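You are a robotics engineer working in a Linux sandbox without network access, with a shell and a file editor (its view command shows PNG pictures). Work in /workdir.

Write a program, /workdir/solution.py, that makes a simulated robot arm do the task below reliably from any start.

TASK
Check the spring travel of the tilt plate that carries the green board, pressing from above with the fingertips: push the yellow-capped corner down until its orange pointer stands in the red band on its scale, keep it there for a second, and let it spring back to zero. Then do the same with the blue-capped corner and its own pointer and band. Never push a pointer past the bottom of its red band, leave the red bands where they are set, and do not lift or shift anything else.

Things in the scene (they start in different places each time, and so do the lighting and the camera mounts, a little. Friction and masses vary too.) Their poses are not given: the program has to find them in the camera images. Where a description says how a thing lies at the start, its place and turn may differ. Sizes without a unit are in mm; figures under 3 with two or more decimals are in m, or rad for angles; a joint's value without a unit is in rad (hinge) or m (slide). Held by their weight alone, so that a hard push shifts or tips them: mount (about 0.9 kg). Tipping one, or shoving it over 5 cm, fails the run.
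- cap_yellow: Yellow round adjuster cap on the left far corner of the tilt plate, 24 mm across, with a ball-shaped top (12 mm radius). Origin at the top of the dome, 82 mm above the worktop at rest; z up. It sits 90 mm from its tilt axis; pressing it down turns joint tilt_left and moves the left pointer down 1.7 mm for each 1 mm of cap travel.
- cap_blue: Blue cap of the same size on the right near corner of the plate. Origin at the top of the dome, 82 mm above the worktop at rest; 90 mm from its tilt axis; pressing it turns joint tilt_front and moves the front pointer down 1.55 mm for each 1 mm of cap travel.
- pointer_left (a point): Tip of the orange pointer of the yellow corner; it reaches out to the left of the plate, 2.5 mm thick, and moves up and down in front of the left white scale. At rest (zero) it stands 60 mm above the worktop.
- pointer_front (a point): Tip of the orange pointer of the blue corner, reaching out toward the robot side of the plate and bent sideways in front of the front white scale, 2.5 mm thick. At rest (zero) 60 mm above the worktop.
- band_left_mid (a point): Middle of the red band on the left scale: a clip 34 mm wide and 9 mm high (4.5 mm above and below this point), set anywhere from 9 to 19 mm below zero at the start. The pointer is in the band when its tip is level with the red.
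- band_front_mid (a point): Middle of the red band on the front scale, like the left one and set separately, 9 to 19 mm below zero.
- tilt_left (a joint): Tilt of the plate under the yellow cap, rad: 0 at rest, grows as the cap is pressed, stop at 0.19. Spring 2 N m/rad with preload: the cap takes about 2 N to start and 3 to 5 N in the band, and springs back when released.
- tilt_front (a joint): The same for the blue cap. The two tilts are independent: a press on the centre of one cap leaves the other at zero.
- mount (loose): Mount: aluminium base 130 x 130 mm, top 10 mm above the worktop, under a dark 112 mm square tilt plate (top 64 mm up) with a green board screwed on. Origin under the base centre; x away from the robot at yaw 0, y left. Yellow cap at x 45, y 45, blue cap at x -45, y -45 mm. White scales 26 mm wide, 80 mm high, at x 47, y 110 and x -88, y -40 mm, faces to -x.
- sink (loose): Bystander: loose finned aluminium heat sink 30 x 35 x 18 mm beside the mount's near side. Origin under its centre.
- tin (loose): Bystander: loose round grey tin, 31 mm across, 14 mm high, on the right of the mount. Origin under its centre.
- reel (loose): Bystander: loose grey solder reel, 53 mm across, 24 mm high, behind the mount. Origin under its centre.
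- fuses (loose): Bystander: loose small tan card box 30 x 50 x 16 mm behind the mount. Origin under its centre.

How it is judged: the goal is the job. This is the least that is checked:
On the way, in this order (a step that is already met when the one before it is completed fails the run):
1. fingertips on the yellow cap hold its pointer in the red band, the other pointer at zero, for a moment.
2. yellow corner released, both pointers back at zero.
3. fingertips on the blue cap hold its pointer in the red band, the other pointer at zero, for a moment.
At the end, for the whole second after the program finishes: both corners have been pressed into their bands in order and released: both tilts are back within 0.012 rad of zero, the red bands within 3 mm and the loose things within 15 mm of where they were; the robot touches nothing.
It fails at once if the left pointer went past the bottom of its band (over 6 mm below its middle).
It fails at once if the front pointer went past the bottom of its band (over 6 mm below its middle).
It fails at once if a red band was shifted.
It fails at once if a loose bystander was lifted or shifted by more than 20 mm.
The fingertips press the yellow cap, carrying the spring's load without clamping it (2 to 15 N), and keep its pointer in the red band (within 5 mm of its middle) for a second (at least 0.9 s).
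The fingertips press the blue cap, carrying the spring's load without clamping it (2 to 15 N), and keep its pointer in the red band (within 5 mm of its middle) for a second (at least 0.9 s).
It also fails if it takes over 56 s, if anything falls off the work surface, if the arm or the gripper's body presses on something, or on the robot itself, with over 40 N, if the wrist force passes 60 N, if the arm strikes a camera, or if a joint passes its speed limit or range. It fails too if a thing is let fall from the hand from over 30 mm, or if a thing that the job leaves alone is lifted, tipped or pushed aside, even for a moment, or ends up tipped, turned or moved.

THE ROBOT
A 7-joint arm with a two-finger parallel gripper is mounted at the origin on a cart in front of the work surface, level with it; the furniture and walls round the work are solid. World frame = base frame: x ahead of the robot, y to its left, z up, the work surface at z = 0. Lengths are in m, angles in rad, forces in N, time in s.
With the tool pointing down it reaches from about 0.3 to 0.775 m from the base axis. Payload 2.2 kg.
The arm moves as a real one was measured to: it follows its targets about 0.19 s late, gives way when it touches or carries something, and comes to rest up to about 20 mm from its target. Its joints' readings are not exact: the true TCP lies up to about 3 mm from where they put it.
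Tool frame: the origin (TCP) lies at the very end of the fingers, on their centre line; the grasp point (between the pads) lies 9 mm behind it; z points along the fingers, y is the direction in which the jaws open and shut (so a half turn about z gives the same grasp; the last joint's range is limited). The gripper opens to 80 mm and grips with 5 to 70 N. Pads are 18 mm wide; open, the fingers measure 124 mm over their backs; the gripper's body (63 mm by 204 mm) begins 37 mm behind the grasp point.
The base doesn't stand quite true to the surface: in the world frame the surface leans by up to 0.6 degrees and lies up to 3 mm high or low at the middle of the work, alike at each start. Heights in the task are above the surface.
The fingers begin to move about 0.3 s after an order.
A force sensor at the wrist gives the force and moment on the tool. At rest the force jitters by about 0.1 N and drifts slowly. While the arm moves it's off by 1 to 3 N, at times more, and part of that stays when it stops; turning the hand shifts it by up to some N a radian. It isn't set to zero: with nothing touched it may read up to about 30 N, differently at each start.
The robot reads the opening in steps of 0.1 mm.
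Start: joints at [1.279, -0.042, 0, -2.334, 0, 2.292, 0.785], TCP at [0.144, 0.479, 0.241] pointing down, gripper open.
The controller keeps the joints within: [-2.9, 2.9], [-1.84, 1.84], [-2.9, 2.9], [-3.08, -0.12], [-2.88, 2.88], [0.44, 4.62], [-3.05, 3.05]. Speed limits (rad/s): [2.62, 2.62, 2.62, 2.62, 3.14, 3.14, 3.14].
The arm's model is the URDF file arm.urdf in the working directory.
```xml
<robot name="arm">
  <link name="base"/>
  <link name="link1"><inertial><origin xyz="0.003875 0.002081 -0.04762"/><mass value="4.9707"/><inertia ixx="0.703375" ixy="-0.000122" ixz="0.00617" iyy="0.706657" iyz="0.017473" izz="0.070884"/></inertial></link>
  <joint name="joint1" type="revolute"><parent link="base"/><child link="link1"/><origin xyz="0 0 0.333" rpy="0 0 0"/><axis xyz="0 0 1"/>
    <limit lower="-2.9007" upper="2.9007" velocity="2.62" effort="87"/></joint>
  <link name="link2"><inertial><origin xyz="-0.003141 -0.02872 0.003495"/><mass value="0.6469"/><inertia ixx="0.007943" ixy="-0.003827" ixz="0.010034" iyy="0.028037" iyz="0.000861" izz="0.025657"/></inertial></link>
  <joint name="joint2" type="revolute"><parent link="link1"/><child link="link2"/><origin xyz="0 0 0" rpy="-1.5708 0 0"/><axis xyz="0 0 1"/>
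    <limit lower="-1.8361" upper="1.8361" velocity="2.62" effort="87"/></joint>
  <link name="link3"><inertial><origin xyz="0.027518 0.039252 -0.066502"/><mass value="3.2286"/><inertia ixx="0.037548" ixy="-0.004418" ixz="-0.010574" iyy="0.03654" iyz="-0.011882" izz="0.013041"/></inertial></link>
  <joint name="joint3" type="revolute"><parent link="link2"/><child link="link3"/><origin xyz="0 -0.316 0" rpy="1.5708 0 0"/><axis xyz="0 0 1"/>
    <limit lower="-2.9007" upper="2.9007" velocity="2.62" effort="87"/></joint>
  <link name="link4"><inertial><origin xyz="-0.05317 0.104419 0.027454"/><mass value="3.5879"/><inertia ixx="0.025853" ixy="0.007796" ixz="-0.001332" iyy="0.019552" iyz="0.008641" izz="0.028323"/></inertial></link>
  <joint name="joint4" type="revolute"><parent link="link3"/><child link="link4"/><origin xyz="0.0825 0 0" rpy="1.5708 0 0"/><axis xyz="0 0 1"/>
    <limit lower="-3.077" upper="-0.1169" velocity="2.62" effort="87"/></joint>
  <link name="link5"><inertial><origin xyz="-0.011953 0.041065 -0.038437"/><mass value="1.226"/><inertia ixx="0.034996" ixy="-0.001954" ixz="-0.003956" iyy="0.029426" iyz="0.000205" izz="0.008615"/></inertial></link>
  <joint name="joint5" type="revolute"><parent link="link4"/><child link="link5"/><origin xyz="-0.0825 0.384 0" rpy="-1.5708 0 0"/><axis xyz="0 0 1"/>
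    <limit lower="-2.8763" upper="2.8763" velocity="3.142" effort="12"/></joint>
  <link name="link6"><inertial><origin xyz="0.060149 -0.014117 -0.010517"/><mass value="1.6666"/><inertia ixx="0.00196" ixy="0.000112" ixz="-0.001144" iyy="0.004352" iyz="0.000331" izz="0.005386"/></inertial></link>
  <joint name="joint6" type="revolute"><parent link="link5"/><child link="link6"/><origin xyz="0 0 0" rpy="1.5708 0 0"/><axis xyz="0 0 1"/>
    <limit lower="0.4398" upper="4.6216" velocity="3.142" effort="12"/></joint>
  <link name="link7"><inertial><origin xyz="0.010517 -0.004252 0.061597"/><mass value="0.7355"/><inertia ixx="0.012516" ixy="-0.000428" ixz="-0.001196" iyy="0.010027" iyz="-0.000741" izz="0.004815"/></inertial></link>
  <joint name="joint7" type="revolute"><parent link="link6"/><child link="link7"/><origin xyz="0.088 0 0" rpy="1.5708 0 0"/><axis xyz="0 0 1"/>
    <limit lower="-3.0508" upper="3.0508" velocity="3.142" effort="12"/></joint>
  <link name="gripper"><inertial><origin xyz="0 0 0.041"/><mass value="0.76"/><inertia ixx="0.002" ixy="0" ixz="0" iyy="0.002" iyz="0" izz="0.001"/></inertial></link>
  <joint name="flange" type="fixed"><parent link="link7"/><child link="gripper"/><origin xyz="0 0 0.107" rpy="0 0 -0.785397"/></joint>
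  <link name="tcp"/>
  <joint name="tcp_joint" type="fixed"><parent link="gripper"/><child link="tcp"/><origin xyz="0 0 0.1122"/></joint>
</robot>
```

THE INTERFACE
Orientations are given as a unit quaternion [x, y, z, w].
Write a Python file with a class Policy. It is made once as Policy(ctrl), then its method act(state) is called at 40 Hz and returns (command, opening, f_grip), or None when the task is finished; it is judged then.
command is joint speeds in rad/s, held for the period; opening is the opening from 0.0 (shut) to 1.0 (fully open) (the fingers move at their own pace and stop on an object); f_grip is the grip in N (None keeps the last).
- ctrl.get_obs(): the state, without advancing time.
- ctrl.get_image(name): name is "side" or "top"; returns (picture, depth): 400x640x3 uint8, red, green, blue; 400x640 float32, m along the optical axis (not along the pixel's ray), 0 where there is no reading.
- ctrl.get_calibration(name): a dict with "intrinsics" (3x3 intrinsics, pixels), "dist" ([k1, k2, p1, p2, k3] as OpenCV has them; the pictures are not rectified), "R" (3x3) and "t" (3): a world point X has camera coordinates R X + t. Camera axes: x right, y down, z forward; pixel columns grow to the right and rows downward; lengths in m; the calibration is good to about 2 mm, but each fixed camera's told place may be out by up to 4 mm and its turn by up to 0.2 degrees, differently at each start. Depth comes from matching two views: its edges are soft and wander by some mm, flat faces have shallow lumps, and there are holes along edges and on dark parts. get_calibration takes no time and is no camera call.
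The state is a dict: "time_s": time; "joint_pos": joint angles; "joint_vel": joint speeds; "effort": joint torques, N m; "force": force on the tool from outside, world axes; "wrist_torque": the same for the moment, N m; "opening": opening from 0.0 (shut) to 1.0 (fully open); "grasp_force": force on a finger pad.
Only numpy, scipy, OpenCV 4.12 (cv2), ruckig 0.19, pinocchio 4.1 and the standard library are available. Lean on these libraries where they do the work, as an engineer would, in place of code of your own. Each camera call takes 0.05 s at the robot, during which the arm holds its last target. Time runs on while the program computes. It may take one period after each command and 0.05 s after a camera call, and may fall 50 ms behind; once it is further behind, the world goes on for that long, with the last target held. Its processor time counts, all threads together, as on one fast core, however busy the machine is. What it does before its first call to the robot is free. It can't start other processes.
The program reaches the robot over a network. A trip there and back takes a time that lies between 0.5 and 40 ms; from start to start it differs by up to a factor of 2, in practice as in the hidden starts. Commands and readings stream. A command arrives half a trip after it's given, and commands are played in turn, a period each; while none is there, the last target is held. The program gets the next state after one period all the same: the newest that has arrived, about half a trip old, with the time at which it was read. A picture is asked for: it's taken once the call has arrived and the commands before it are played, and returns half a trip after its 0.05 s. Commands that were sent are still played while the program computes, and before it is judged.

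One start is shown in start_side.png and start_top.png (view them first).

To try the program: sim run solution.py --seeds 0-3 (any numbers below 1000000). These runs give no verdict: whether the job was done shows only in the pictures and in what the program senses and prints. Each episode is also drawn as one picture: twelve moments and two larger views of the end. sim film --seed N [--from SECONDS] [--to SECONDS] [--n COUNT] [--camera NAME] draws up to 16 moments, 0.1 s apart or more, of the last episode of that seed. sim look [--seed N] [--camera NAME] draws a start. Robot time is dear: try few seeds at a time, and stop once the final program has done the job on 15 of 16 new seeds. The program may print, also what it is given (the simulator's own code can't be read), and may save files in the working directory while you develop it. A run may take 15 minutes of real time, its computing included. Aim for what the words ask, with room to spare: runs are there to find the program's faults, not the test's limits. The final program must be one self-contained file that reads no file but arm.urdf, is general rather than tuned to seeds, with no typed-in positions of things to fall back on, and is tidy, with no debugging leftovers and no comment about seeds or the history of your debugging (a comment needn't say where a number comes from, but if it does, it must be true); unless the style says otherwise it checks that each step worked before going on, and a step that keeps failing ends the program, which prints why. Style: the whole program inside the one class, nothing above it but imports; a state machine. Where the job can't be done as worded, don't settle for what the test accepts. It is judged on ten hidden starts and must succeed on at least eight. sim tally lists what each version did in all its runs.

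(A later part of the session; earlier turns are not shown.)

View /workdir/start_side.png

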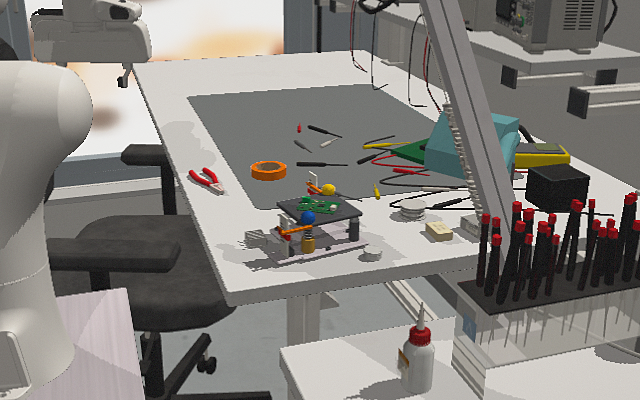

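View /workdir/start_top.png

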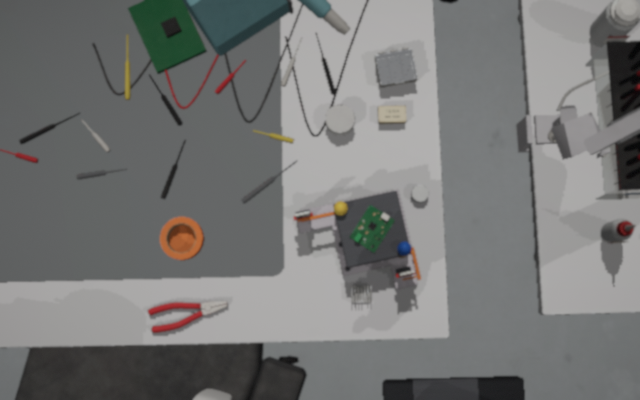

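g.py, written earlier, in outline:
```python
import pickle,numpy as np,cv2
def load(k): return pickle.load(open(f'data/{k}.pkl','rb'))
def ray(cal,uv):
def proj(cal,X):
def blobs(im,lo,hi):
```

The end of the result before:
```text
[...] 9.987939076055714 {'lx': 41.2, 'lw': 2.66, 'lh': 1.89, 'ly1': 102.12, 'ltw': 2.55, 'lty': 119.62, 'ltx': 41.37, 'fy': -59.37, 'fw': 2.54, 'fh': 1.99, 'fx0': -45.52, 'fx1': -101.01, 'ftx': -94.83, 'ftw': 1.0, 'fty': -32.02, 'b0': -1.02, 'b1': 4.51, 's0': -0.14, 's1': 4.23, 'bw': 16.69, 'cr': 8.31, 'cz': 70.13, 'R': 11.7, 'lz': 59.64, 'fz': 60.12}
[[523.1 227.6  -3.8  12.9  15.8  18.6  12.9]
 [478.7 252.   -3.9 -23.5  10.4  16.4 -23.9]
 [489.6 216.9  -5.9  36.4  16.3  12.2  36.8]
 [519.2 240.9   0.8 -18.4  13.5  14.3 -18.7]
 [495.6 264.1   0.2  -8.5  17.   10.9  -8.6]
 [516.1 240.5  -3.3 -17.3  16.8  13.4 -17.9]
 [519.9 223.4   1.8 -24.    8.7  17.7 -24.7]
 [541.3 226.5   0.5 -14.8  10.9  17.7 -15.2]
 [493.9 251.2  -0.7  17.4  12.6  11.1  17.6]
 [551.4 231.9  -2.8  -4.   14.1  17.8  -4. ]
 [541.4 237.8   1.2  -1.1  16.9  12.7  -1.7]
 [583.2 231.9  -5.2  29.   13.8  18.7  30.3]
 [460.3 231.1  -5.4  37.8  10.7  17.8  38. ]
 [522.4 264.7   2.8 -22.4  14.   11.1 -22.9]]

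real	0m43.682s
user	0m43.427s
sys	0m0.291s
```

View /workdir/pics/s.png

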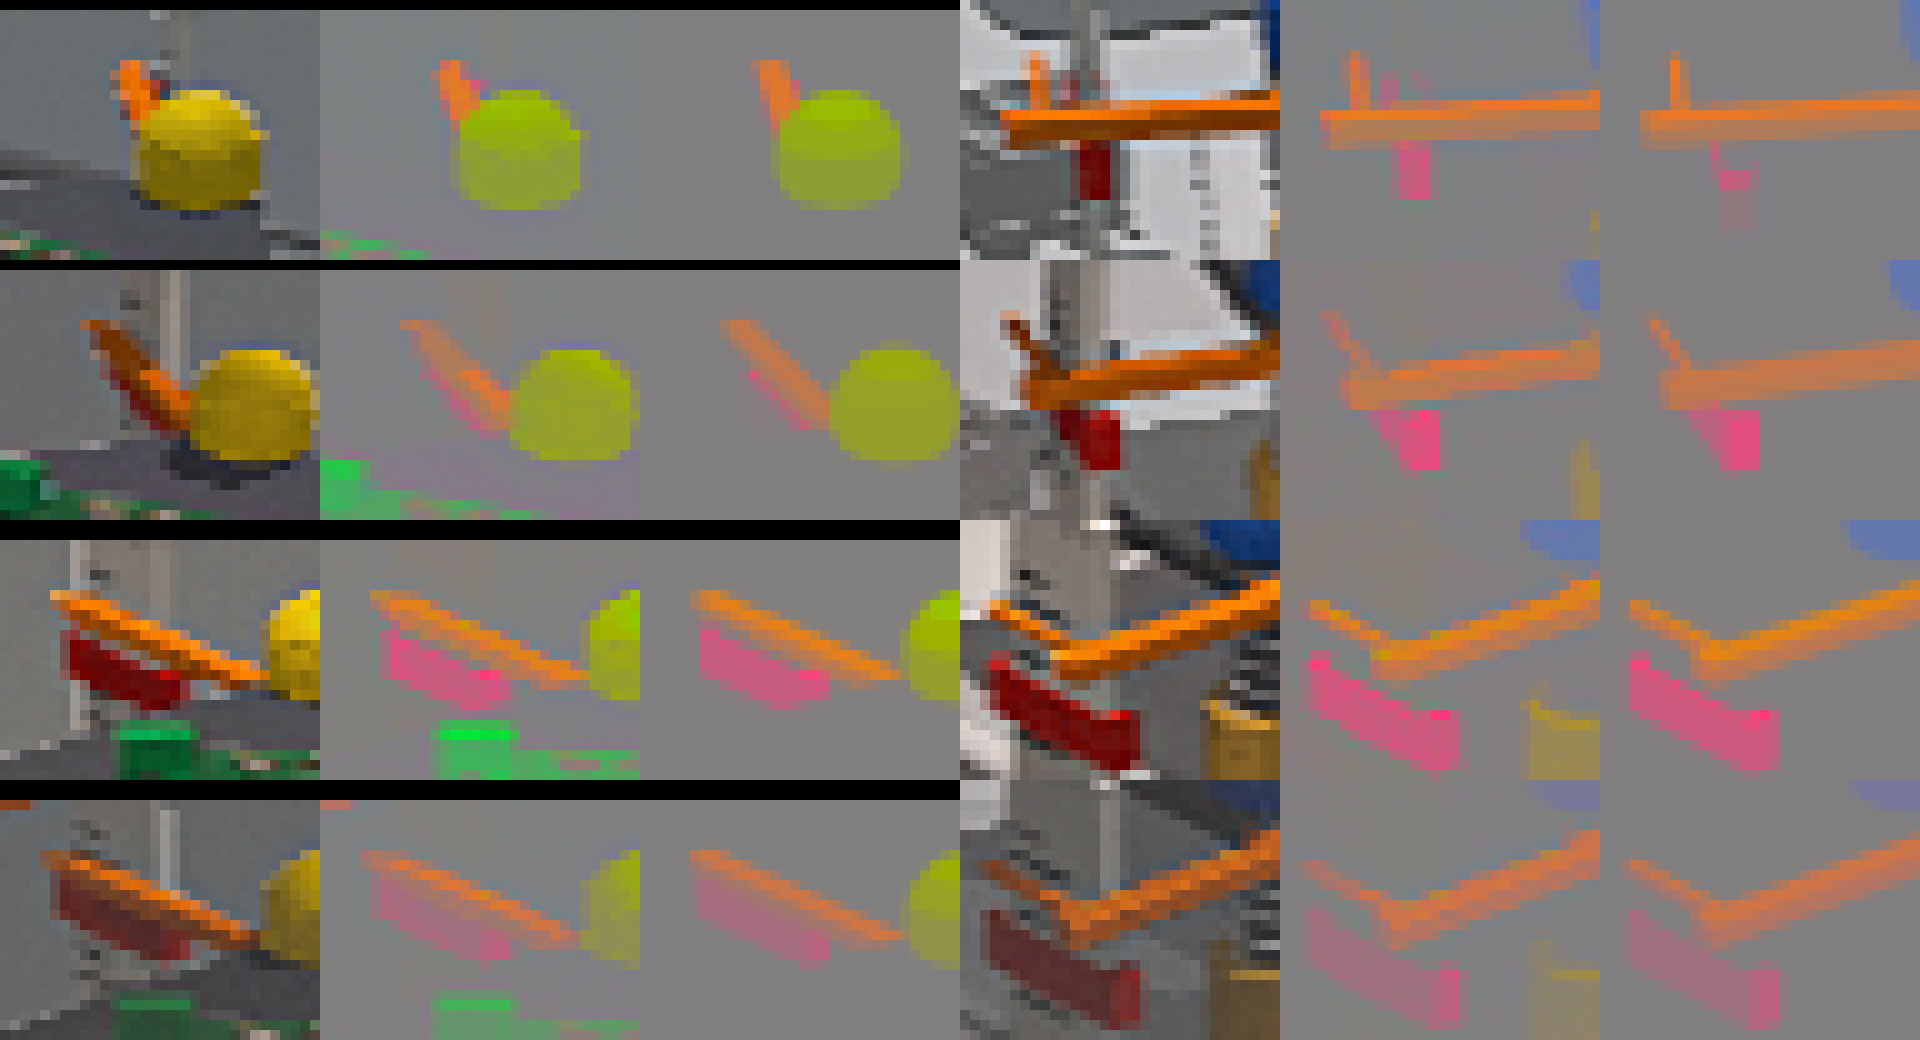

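```bash
cd /workdir; cat > solution.py <<'E'
import cv2
import numpy as np
import pinocchio as pin
import ruckig


class Policy:
    """Presses each cap of the tilt plate until its pointer stands in its red band.

    The mount, the pointers and the bands are measured by drawing a model of
    them and comparing its colours with the camera's. The left band can be
    hidden until its pointer moves, so a press goes down in stages, each only
    as deep as is safe for every band height that the pictures still allow.

    Robot quantities are in m. The mount's model, its pose (x, y, z, yaw in
    rad), the pointers' travel and the bands' depth below zero are in mm.
    Corner 0 is the yellow one, corner 1 the blue one.
    """

    DT = 0.025
    TRIES = 3
    STATE_TIMEOUT = 9.0
    GRIP = 20.0

    NAMES = ("yellow", "blue")
    CAPS = np.array([[45.0, 45.0, 82.0], [-45.0, -45.0, 82.0]])
    SCALES = ((47.0, 110.0), (-88.0, -40.0))
    PIVOT = np.array([45.0, -45.0, 58.0])
    CAP_LEVER = 90.0
    POINTER_LEVERS = np.array([155.0, 140.0])
    DEPTHS = np.arange(9.0, 19.01, 0.5)

    # Each coloured part is drawn with three shades; label 0 is anything grey.
    BAND, POINTER, CAP = (1, 4), (7, 10), (13, 16)
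    LABELS = 19
    SUBPIXELS = 5
    BLUR = {"side": 0.35, "top": 1.1}
    COLOUR_NOISE = 22.0

    TRAVEL_HEIGHT = 0.120
    APPROACH_HEIGHT = 0.104
    LOWEST_TOUCH = 0.072
    SIDESTEP = 0.004
    TOUCH_SPEED = 0.007
    TOUCH_FORCE = 1.0
    MAX_FORCE = 12.0

    FIRST_TRAVEL = 7.0
    AIM_TOLERANCE = 1.0
    BAND_TOLERANCE = 3.5
    ZERO_TOLERANCE = 1.5
    MAX_STAGES = 7
    HOLD_TIME = 1.2

    def __init__(self, ctrl):
        self.ctrl = ctrl
        self.model = pin.buildModelFromUrdf("arm.urdf")
        self.data = self.model.createData()
        self.tcp_frame = self.model.getFrameId("tcp")
        self.cal = {name: ctrl.get_calibration(name) for name in ("side", "top")}
        self.domes = [self.dome(start) for start in (-0.52, 0.35, 0.9)]

        self.q_target = None
        self.forces = []
        self.failures = {}
        self.corner = 0
        self.touching = False
        self.error = None
        self.state, self.ticks = self.survey, 0

    def act(self, obs):
        self.now = obs["time_s"]
        self.tcp = self.forward(obs["joint_pos"])
        self.forces.append(np.array(obs["force"]))
        self.shut = obs["opening"] < 0.03
        if self.q_target is None:
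            self.q_target = np.array(obs["joint_pos"])
            yaw = np.arctan2(self.tcp.rotation[1, 0], self.tcp.rotation[0, 0])
            self.command = np.r_[self.tcp.translation, yaw]

        self.ticks += 1
        if self.ticks * self.DT > self.STATE_TIMEOUT:
            self.give_up(f"step '{self.state.__name__}' timed out")
        elif self.touching and not self.error and np.linalg.norm(self.load()) > self.MAX_FORCE:
            self.give_up("the cap pushes back too hard")
        if self.state is not None:
            self.state()
        if self.state is None:
            print(f"Stopped: {self.error}." if self.error else "Both corners checked.")
            return None
        return self.joint_speeds(), 0.0, self.GRIP

    # ------------------------------------------------------------ transitions

    def enter(self, state):
        self.state, self.ticks = state, 0

    def glide_to(self, position, yaw, then):
        """Starts a smooth move of the commanded pose, followed by state `then`."""
        request = ruckig.InputParameter(4)
        request.current_position = list(self.command)
        request.target_position = [*position, yaw]
        request.max_velocity = [0.25, 0.25, 0.12, 1.4]
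        request.max_acceleration = [0.5, 0.5, 0.3, 3.5]
        request.max_jerk = [2.5, 2.5, 2.0, 20.0]
        self.path = ruckig.Trajectory(4)
        ruckig.Ruckig(4).calculate(request, self.path)
        self.after_glide = then
        self.enter(self.glide)

    def may_retry(self, reason):
        """Counts a failure, and gives up if the same one keeps coming back."""
        key = (self.corner, reason)
        self.failures[key] = self.failures.get(key, 0) + 1
        if self.failures[key] >= self.TRIES:
            self.give_up(reason)
            return False
        print(f"Trying again: {reason}.")
        return True

    def give_up(self, reason):
        """Ends the program, after letting go of the cap if one is pressed."""
        let_go = self.touching and not self.error
        self.error = self.error or reason
        self.enter(self.release if let_go else None)

    def press_again(self, reason):
        if self.may_retry(reason):
            self.enter(self.release)

    def start_approach(self):
        self.held = False
        spot = self.press_spot()
        self.glide_to([*spot, self.TRAVEL_HEIGHT], self.press_yaw, self.lower)

    # ----------------------------------------------------------------- states

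    def survey(self):
        """Finds the mount and takes a first reading of both bands."""
        if not self.locate_mount():
            self.may_retry("the mount was not recognised in the pictures")
            return
        cap = self.to_world(self.pose, self.CAPS[:1])[0]
        sight = cap[:2] - self.camera_centre("side")[:2]
        sight_yaw = np.arctan2(sight[1], sight[0])
        # With the jaws along the line of sight the fingers hide the least.
        self.press_yaw = sight_yaw - np.pi / 2
        self.across = np.array([np.cos(self.press_yaw), np.sin(self.press_yaw)])
        self.glide_to([*cap[:2], self.TRAVEL_HEIGHT + 0.01], sight_yaw, self.find_fingers)

    def glide(self):
        time = self.ticks * self.DT
        self.command = np.array(self.path.at_time(min(time, self.path.duration))[0])
        if time > self.path.duration + 0.25:
            self.enter(self.after_glide)

    def find_fingers(self):
        """Measures the sideways offset between the arm's readings and the side camera."""
        if self.ticks < 10:
            return
        self.hand_offset = self.measure_hand_offset() if self.shut else None
        if self.hand_offset is not None:
            self.start_approach()
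        elif self.may_retry("the shut fingertips were not found in the side picture"):
            self.glide_to(self.command[:3] + [0, 0, 0.012], self.command[3], self.find_fingers)

    def lower(self):
        """Centres the fingertips over the cap, a little above it."""
        error = np.r_[self.press_spot(), self.APPROACH_HEIGHT] - self.tcp.translation
        self.command[:3] += np.clip(3.0 * error, -0.02, 0.02) * self.DT
        if np.linalg.norm(error[:2]) < 0.0015 and error[2] > -0.002:
            self.enter(self.touch)

    def touch(self):
        """Creeps down until the force steps up; the spring's preload keeps the cap still."""
        self.command[:2] += 3.0 * (self.press_spot() - self.tcp.translation[:2]) * self.DT
        self.command[2] -= self.TOUCH_SPEED * self.DT
        if self.ticks < 30:
            return
        self.force_zero = np.median(self.forces[-30:-14], axis=0)
        height = self.tcp.translation[2]
        if self.load()[2] > self.TOUCH_FORCE:
            self.touching = True
            self.touch_height = height
            self.stages = 0
            self.travel, self.travel_height = 0.0, height
            self.aim = self.FIRST_TRAVEL
            self.enter(self.press)
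        elif height < self.LOWEST_TOUCH:
            self.touching, self.touch_height = True, self.CAPS[self.corner, 2] / 1000
            self.press_again(f"the {self.NAMES[self.corner]} cap was not felt")

    def press(self):
        """Moves the pointer to the travel aimed at, by the arm's own readings."""
        remaining = (self.aim - self.expected_travel()) / self.gearing() / 1000
        self.yield_sideways()
        if abs(remaining) < 0.0003:
            self.enter(self.read)
        else:
            speed = np.clip(2.0 * abs(remaining), 0.0015, 0.007)
            self.command[2] -= np.sign(remaining) * speed * self.DT

    def read(self):
        """Reads pointer and band at rest, then presses on or starts the hold."""
        if self.ticks < 10:
            return
        name = self.NAMES[self.corner]
        expected = self.expected_travel()
        travels = self.read_scales(expected, learn_band=True)
        if travels is None:
            self.may_retry(f"the {name} corner's pointer could not be read")
            return
        self.travel, self.travel_height = travels[self.corner], self.tcp.translation[2]
        self.stages += 1
        shallowest, middle, deepest = self.band_estimate(self.corner)
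        self.aim = min(middle, shallowest + self.BAND_TOLERANCE - self.AIM_TOLERANCE)
        if self.travel < self.ZERO_TOLERANCE or abs(self.travel - expected) > 4.0:
            self.press_again(f"the {name} corner's pointer does not follow the fingertips")
        elif travels[1 - self.corner] > self.ZERO_TOLERANCE:
            self.press_again(f"pressing the {name} cap moves the other pointer")
        elif abs(self.aim - self.travel) <= self.AIM_TOLERANCE and self.in_band(self.travel):
            self.hold_start = self.now
            self.enter(self.hold)
        elif self.stages < self.MAX_STAGES:
            self.enter(self.press)
        else:
            self.give_up(f"the {name} corner's pointer could not be set in its band "
                         f"({shallowest:.1f} to {deepest:.1f} mm below zero)")

    def hold(self):
        """Keeps still, and confirms that the pointer has stayed in the band under load."""
        if self.now - self.hold_start < self.HOLD_TIME:
            return
        name = self.NAMES[self.corner]
        travels = self.read_scales(self.expected_travel())
        if (travels is None or not self.in_band(travels[self.corner])
                or self.load()[2] < self.TOUCH_FORCE):
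            if self.may_retry(f"the {name} corner did not stay in its band"):
                self.enter(self.read)
            return
        print(f"{name}: pointer held {travels[self.corner]:.1f} mm below zero, band at "
              f"{self.band_estimate(self.corner)[1]:.1f} mm, load {self.load()[2]:.1f} N")
        self.held = True
        self.enter(self.release)

    def release(self):
        """Rises slowly until the cap is free, then lifts clear."""
        self.yield_sideways()
        self.command[2] += 0.012 * self.DT
        if self.tcp.translation[2] > self.touch_height + 0.002:
            self.touching = False
            self.glide_to([*self.command[:2], self.TRAVEL_HEIGHT + 0.01], self.press_yaw,
                          None if self.error else self.check_zero)

    def check_zero(self):
        """Confirms that the plate has sprung back before going on."""
        travels = self.read_scales(0.0)
        if travels is None or np.abs(travels).max() > self.ZERO_TOLERANCE:
            self.may_retry("the pointers were not seen back at zero")
        elif not self.held:
            self.start_approach()
        elif self.corner == 0:
            self.corner = 1
            self.start_approach()
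        else:
            self.enter(None)

    # -------------------------------------------------------------------- arm

    def forward(self, q):
        pin.framesForwardKinematics(self.model, self.data, q)
        return self.data.oMf[self.tcp_frame].copy()

    def joint_speeds(self):
        """Speeds that take the joint targets to the commanded pose, fingers down."""
        rotation = pin.rpy.rpyToMatrix(np.pi, 0.0, self.command[3])
        q = self.q_target.copy()
        for _ in range(3):
            tcp = self.forward(q)
            error = np.r_[self.command[:3] - tcp.translation, pin.log3(rotation @ tcp.rotation.T)]
            jacobian = pin.computeFrameJacobian(
                self.model, self.data, q, self.tcp_frame, pin.LOCAL_WORLD_ALIGNED)
            q += np.linalg.lstsq(jacobian, error, rcond=None)[0]
        q = np.clip(q, self.model.lowerPositionLimit + 0.05, self.model.upperPositionLimit - 0.05)
        speeds = (q - self.q_target) / self.DT
        speeds /= max(1.0, np.max(np.abs(speeds) / (0.7 * self.model.velocityLimit)))
        self.q_target += speeds * self.DT
        return speeds

    def load(self):
        return np.mean(self.forces[-4:], axis=0) - self.force_zero

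    def yield_sideways(self):
        """Gives way to sideways force, so that the fingertips do not drag the mount."""
        self.command[:2] += np.clip(0.003 * self.load()[:2], -0.008, 0.008) * self.DT

    def press_spot(self):
        """Where the arm's readings must put the TCP for the current cap."""
        cap = self.to_world(self.pose, self.CAPS)[self.corner, :2]
        # The left band lies behind the yellow cap: stand a little aside to see it.
        sidestep = self.SIDESTEP if self.corner == 0 else 0.0
        return cap + (sidestep - self.hand_offset) * self.across

    def gearing(self):
        return self.POINTER_LEVERS[self.corner] / self.CAP_LEVER

    def expected_travel(self):
        """The last reading of the pointer, plus what the arm has moved it since."""
        return self.travel + (self.travel_height - self.tcp.translation[2]) * 1000 * self.gearing()

    # ------------------------------------------------------------ measurement

    def locate_mount(self):
        """Sets the mount's pose, its colours and the first evidence on the bands."""
        top, side = self.picture("top"), self.picture("side")
        pose = self.pose_from_caps(top)
        if pose is None:
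            return False
        rest, bands = np.zeros(2), np.full(2, self.DEPTHS.mean())
        pose, top_match = self.refine_pose(self.make_view("top", top, pose), pose, (0, 1, 3), bands)

        # The side camera keeps the top camera's y, and sets x and z for its own pictures.
        ball = self.to_world(pose, self.CAPS[1:] - [0, 0, 10])
        pixels, _ = self.find_caps("side", side, 1, ball[0])
        pixel = pixels[np.argmin(np.linalg.norm(pixels - self.project("side", ball), axis=1))]
        shift = self.back_project("side", pixel, 1, ball[0, 1])[0] - ball[0]
        if np.linalg.norm(shift) > 0.02:
            return False
        pose[:3] += shift * 1000

        view = self.make_view("side", side, pose)
        for _ in range(2):
            pose, side_match = self.refine_pose(view, pose, (0, 2, 3), bands)
            self.band_costs = [self.scan_band(view, pose, rest, bands, c) for c in (0, 1)]
            bands = self.band_middles()
        self.pose = pose
        return min(top_match, side_match) > 0.7

    def find_caps(self, camera, image, corner, near):
        """The five most cap-like pixels of one colour, and their scores."""
        red, green, blue = image.transpose(2, 0, 1)
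        colour = (green - blue - np.abs(red - green), blue - np.maximum(red, green))[corner]
        cal = self.cal[camera]
        radius = 0.012 * cal["intrinsics"][0, 0] / (cal["R"] @ near + cal["t"])[2]
        reach = int(1.5 * radius) + 1
        distance = np.hypot(*np.mgrid[-reach:reach + 1, -reach:reach + 1])
        disc, ring = distance < radius, (distance >= radius) & (distance <= reach)
        score = cv2.filter2D(np.maximum(colour, 0), -1, disc / disc.sum() - ring / ring.sum())
        rows, columns = np.nonzero(score == cv2.dilate(score, np.ones(disc.shape, np.uint8)))
        best = np.argsort(-score[rows, columns])[:5]
        return np.c_[columns, rows][best].astype(float), score[rows, columns][best]

    def pose_from_caps(self, image):
        """A rough pose from the best yellow and blue pair at the right spacing."""
        height = (self.CAPS[0, 2] - 10) / 1000
        below_camera = np.r_[self.camera_centre("top")[:2], height]
        found = []
        for corner in (0, 1):
            pixels, scores = self.find_caps("top", image, corner, below_camera)
            found.append(list(zip(scores, self.back_project("top", pixels, 2, height) * 1000)))
        spacing = np.linalg.norm(self.CAPS[0] - self.CAPS[1])
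        pairs = [(a * b, yellow, blue) for a, yellow in found[0] for b, blue in found[1]
                 if abs(np.linalg.norm(yellow - blue) - spacing) < 8]
        if not pairs:
            return None
        _, yellow, blue = max(pairs, key=lambda pair: pair[0])
        yaw = np.arctan2(yellow[1] - blue[1], yellow[0] - blue[0]) - np.pi / 4
        return np.r_[(yellow + blue)[:2] / 2, 0.0, yaw]

    def refine_pose(self, view, pose, free, bands):
        """Gauss-Newton on the free pose entries; returns the pose and the match (1 is perfect)."""
        def residual(trial):
            return self.residual(view, trial, np.zeros(2), bands)

        steps = np.diag([0.5, 0.5, 0.5, 0.005])[list(free)]
        for _ in range(4):
            slopes = np.array([residual(pose + s) - residual(pose - s) for s in steps]).T / 2
            pose = pose - np.linalg.lstsq(slopes, residual(pose), rcond=None)[0] @ steps
        return pose, self.match(view, residual(pose))

    def scan_band(self, view, pose, travels, bands, corner):
        """The misfit of one band at each depth that it may have."""
        trials = [np.where(np.arange(2) == corner, depth, bands) for depth in self.DEPTHS]
        return np.array([np.sum(self.residual(view, pose, travels, t) ** 2) for t in trials])

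    def band_estimate(self, corner):
        """Shallowest plausible, expected and deepest plausible depth of a band."""
        costs = self.band_costs[corner]
        weights = np.exp((costs.min() - costs) / (2 * self.COLOUR_NOISE ** 2))
        plausible = self.DEPTHS[weights > 0.02]
        return plausible[0], np.average(self.DEPTHS, weights=weights), plausible[-1]

    def band_middles(self):
        return np.array([self.band_estimate(corner)[1] for corner in (0, 1)])

    def in_band(self, travel):
        shallowest, _, deepest = self.band_estimate(self.corner)
        return max(travel - shallowest, deepest - travel) <= self.BAND_TOLERANCE

    def read_scales(self, expected, learn_band=False):
        """Both pointers' travel in a new side picture, or None if the model does not match."""
        image = self.picture("side")
        bands = self.band_middles()
        travels = np.zeros(2)
        travels[self.corner] = expected
        view = self.make_view("side", image, self.pose, self.hand_shapes(travels))

        def fit(corner, offsets):
            trials = travels + np.outer(offsets, np.arange(2) == corner)
            costs = [np.sum(self.residual(view, self.pose, t, bands) ** 2) for t in trials]
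            # A pointer hidden by the hand keeps its expected value.
            travels[:] = trials[np.argmin(costs + (self.COLOUR_NOISE * offsets) ** 2)]

        fit(self.corner, np.arange(-8.0, 8.1, 1.0))
        fit(1 - self.corner, np.arange(-1.0, 4.1, 0.5))
        if learn_band:
            costs = self.scan_band(view, self.pose, travels, bands, self.corner)
            bands[self.corner] = self.DEPTHS[np.argmin(self.band_costs[self.corner] + costs)]
        fit(self.corner, np.arange(-1.0, 1.1, 0.25))
        if self.match(view, self.residual(view, self.pose, travels, bands)) < 0.6:
            return None
        if learn_band:
            self.band_costs[self.corner] += self.scan_band(
                view, self.pose, travels, bands, self.corner)
        return travels

    def measure_hand_offset(self):
        """How far the dark finger pads appear to the right of where the readings put them."""
        zoom, reach = 4, 20
        grey = self.picture("side").mean(axis=2)
        pads = self.tcp.act(np.array([0.0, 0.0, -0.009]))
        pixel, beside = self.project("side", np.array([pads, pads + np.r_[self.across, 0] / 1000]))
        per_mm = zoom * (beside[0] - pixel[0])
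        window = cv2.getRectSubPix(grey, (2 * reach, 2 * reach), tuple(pixel))
        window = cv2.resize(window, None, fx=zoom, fy=zoom)
        pad_shape = (round(19 * per_mm), round(17 * per_mm))
        template = np.pad(np.zeros(pad_shape, np.float32), round(4 * per_mm), constant_values=1)
        scores = cv2.matchTemplate(window, template, cv2.TM_CCOEFF_NORMED)
        _, score, _, (column, _) = cv2.minMaxLoc(scores)
        offset = (column - (scores.shape[1] - 1) / 2) / per_mm / 1000
        return offset if score > 0.6 and abs(offset) < 0.014 else None

    # ------------------------------------------------------ model and cameras

    def picture(self, camera):
        return self.ctrl.get_image(camera)[0].astype(np.float32)

    def camera_centre(self, camera):
        return -self.cal[camera]["R"].T @ self.cal[camera]["t"]

    def project(self, camera, points):
        cal = self.cal[camera]
        return cv2.projectPoints(points, cv2.Rodrigues(cal["R"])[0], cal["t"],
                                 cal["intrinsics"], cal["dist"])[0].reshape(-1, 2)

    def back_project(self, camera, pixels, axis, value):
        """Where the pixels' rays meet the plane on which one world coordinate has a value."""
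        cal, centre = self.cal[camera], self.camera_centre(camera)
        flat = cv2.undistortPoints(pixels.reshape(-1, 1, 2), cal["intrinsics"], cal["dist"])
        rays = np.c_[flat.reshape(-1, 2), np.ones(len(flat))] @ cal["R"]
        return centre + rays * (value - centre[axis]) / rays[:, [axis]]

    @staticmethod
    def to_world(pose, points):
        return (points @ pin.rpy.rpyToMatrix(0.0, 0.0, pose[3]).T + pose[:3]) / 1000

    @staticmethod
    def box(xs, ys, zs):
        return np.array([[x, y, z] for x in xs for y in ys for z in zs], float)

    @staticmethod
    def dome(start):
        """Points of a cap's ball above the latitude `start`, relative to its top."""
        turn, rise = np.meshgrid(np.arange(20) * np.pi / 10, np.linspace(start, np.pi / 2, 7))
        unit = np.dstack([np.cos(rise) * np.cos(turn), np.cos(rise) * np.sin(turn), np.sin(rise)])
        return 11.7 * unit.reshape(-1, 3) - [0, 0, 11.9]

    def tilted(self, points, travels):
        left, front = np.arcsin(travels / self.POINTER_LEVERS)
        return (points - self.PIVOT) @ pin.rpy.rpyToMatrix(-left, -front, 0.0).T + self.PIVOT

    def mount_shapes(self, travels, bands):
        """The mount as labelled convex point sets, from far to near for the side camera."""
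        def shaded(label, xs, ys, zs):
            return [(label, self.box(xs, ys, zs)), (label + 1, self.box(xs, ys[:1], zs)),
                    (label + 2, self.box(xs, ys, zs[1:]))]

        def scale(corner):
            (x, y), z = self.SCALES[corner], 60.0 - bands[corner]
            band = shaded(self.BAND[corner], (x - 1, x + 4.5), (y - 16.7, y + 16.7),
                          (z - 4.5, z + 4.5))
            return band + [(0, self.box((x, x + 3.7), (y - 13, y + 13), (z + 4.5, 80)))]

        def moving(shapes):
            return [(label, self.tilted(points, travels)) for label, points in shapes]

        left = shaded(self.POINTER[0], (38.7, 43.9), (50, 119.6), (58.4, 61.4))
        plate = [(0, self.box((-56, 56), (-56, 56), (58, 64)))]
        caps = [(self.CAP[corner] + shade, dome + self.CAPS[corner])
                for corner in (0, 1) for shade, dome in enumerate(self.domes)]
        front = (shaded(self.POINTER[1], (-95.8, -93.8), (-60, -32), (58.75, 61.25))
                 + shaded(self.POINTER[1], (-101, -45.5), (-62, -56.9), (58.1, 62.1)))
        return scale(0) + moving(left + plate + caps) + scale(1) + moving(front)

    def hand_shapes(self, travels):
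        """Slightly oversize outlines of the fingers and the gripper's body, in the world."""
        tip = self.tcp.translation + np.r_[self.hand_offset * self.across, 0.0]
        if self.touching:
            tip[2] = self.to_world(self.pose, self.tilted(self.CAPS, travels))[self.corner, 2]
        fingers = self.box((-9.5, 9.5), (-16, 16), (1, -46))
        body = np.vstack([self.box((-19, 19), (-102, 102), (-44,)),
                          self.box((-38, 38), (-104, 104), (-140,))])
        return [(1, tip + shape @ self.tcp.rotation.T / 1000) for shape in (fingers, body)]

    def coverage(self, camera, window, shapes):
        """The share of each pixel of a window that each label covers; shapes in the world."""
        origin, (width, height) = window
        sub = self.SUBPIXELS
        pixels = self.project(camera, np.vstack([points for _, points in shapes]))
        fixed_point = np.round(((pixels - origin + 0.5) * sub - 0.5) * 16).astype(np.int32)
        canvas = np.zeros((height * sub, width * sub), np.uint8)
        ends = np.cumsum([len(points) for _, points in shapes])
        for (label, _), outline in zip(shapes, np.split(fixed_point, ends)):
            cv2.fillConvexPoly(canvas, cv2.convexHull(outline), label, cv2.LINE_8, 4)
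        rows, columns = np.nonzero(canvas)
        cells = (rows // sub * width + columns // sub) * self.LABELS + canvas[rows, columns]
        counts = np.bincount(cells, minlength=height * width * self.LABELS)
        shares = counts.reshape(height, width, self.LABELS).astype(np.float32) / sub ** 2
        return cv2.GaussianBlur(shares, (0, 0), self.BLUR[camera])

    def world_shapes(self, pose, travels, bands):
        return [(label, self.to_world(pose, points))
                for label, points in self.mount_shapes(travels, bands)]

    def make_view(self, camera, image, pose, hand=None):
        """The colour differences (R-G, G-B) of the pixels where a coloured part can be."""
        swept = []
        for depth in (0.0, 7.0, 14.0, 21.0):
            for travels in np.eye(2) * (depth if hand else 0.0):
                shapes = self.world_shapes(pose, travels, np.full(2, max(depth, 9.0)))
                swept += [shape for shape in shapes if shape[0]]
        pixels = self.project(camera, np.vstack([points for _, points in swept]))
        low = np.clip(pixels.min(axis=0).astype(int) - 4, 0, np.array(image.shape[1::-1]) - 2)
        high = np.clip(pixels.max(axis=0).astype(int) + 5, low + 1, image.shape[1::-1])
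        window = (low, high - low)

        red, green, blue = image[low[1]:high[1], low[0]:high[0]].transpose(2, 0, 1)
        near = self.coverage(camera, window, swept).sum(axis=2) > 0.2
        used = cv2.dilate(near.astype(np.uint8), np.ones((5, 5), np.uint8)) > 0
        used &= green - np.maximum(red, blue) < 12
        if hand:
            used &= self.coverage(camera, window, hand)[..., 1] < 0.25
        colours = np.dstack([red - green, green - blue])[used].astype(float)
        return {"camera": camera, "window": window, "used": used, "colours": colours}

    def residual(self, view, pose, travels, bands):
        """Picture minus model, with the shades that suit the picture's lighting best."""
        shapes = self.world_shapes(pose, travels, bands)
        shares = self.coverage(view["camera"], view["window"], shapes)[view["used"]].astype(float)
        shares[:, 0] = 1.0 - shares.sum(axis=1)
        # One gain sets the parts' nominal colours; a shade pays for straying from them.
        nominal = np.vstack([[0, 0], np.repeat(
            [[80, 2], [80, 2], [90, 62], [90, 62], [24, 120], [-38, -75]], 3, axis=0)])
        plain = shares @ nominal
        gain = np.sum(plain * view["colours"]) / (np.sum(plain ** 2) + 1.0)
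        rest = view["colours"] - gain * plain
        stiffness = 2.0
        normal = shares.T @ shares + stiffness ** 2 * np.eye(self.LABELS)
        shades = np.linalg.solve(normal, shares.T @ rest)
        return np.r_[(rest - shares @ shades).ravel(), stiffness * shades.ravel()]

    @staticmethod
    def match(view, residual):
        return 1.0 - np.sum(residual ** 2) / (np.sum(view["colours"] ** 2) + 1.0)
E
cat > t1.py <<'E'
from g import *
import time
from solution import Policy
np.set_printoptions(suppress=True,linewidth=200,precision=2)
class C:
    def __init__(s,d): s.d=d
    def get_calibration(s,n): return s.d[n+'_cal']
    def get_image(s,n): return s.d[n][0]
X=pickle.load(open('fit.pkl','rb'))[1]
for k in np.argsort([x[3] for x in X]):
    p=Policy(C(load(k))); M=[]; m0=p.match; p.match=lambda v,r:(M.append(m0(v,r)),M[-1])[1]
    t=time.time(); ok=p.locate_mount()
    print(k,ok,round(time.time()-t,2),np.array(M),p.pose*[1,1,1,100]-X[k][:4],round(np.degrees(p.pose[3])),np.array([p.band_estimate(c) for c in(0,1)]).ravel(),X[k][4:6])
E
OMP_NUM_THREADS=1 python3 t1.py
```

```text
6 True 0.48 [0.97 0.94 0.96] [ 0.48  1.26 -0.63 -0.18] -14 [ 9.   13.16 19.   17.5  17.57 18.  ] [ 8.72 17.69]
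1 True 0.42 [0.96 0.94 0.95] [-0.23 -0.91  0.42 -0.19] -14 [ 9.   11.54 19.   10.   10.23 10.5 ] [10.39 16.42]
13 True 0.4 [0.96 0.93 0.94] [ 0.8   1.91 -0.79 -0.01] -13 [ 9.   14.29 19.   11.   11.17 11.5 ] [14.   11.14]
3 True 0.41 [0.96 0.95 0.95] [-0.15 -0.92  0.47 -0.07] -11 [ 9.   11.27 15.   14.   14.   14.  ] [13.55 14.34]
5 True 0.38 [0.95 0.94 0.94] [ 0.81  1.79 -0.81 -0.14] -10 [ 9.   10.46 13.5  13.   13.48 14.  ] [16.82 13.43]
7 True 0.41 [0.95 0.93 0.94] [-0.04 -0.33  0.19 -0.  ] -8 [ 9.    9.42 11.   16.5  17.58 18.5 ] [10.89 17.69]
4 True 0.4 [0.94 0.91 0.93] [ 0.07 -0.45  0.35  0.08] -5 [ 9.    9.06  9.5  11.   10.99 11.  ] [16.97 10.91]
9 True 0.41 [0.95 0.89 0.9 ] [ 0.39  0.78 -0.25  0.  ] -2 [11.5  13.87 18.   17.5  17.91 18.  ] [14.08 17.83]
10 True 0.44 [0.95 0.9  0.92] [-1.26 -3.7   1.74  0.01] -1 [ 9.    9.85 11.   12.5  12.5  12.5 ] [16.9  12.71]
0 True 0.42 [0.95 0.88 0.92] [ 0.39  0.75 -0.36 -0.22] 7 [ 9.   9.2 10.  18.5 18.5 18.5] [15.76 18.56]
8 True 0.41 [0.96 0.92 0.93] [-0.21 -0.39  0.25  0.01] 10 [11.5  12.63 14.   10.5  10.98 11.5 ] [12.64 11.06]
11 True 0.4 [0.94 0.89 0.95] [ 1.07  2.52 -1.09 -0.14] 17 [13.5 13.5 13.5 18.5 18.5 18.5] [13.82 18.67]
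2 True 0.39 [0.96 0.93 0.95] [ 0.78  2.45 -1.13  0.02] 21 [16.  16.  16.  12.5 12.5 12.5] [16.29 12.19]
12 True 0.41 [0.95 0.9  0.93] [-0.23 -0.49  0.35  0.06] 22 [10.5  10.89 11.5  17.5  17.82 18.  ] [10.68 17.78]
```

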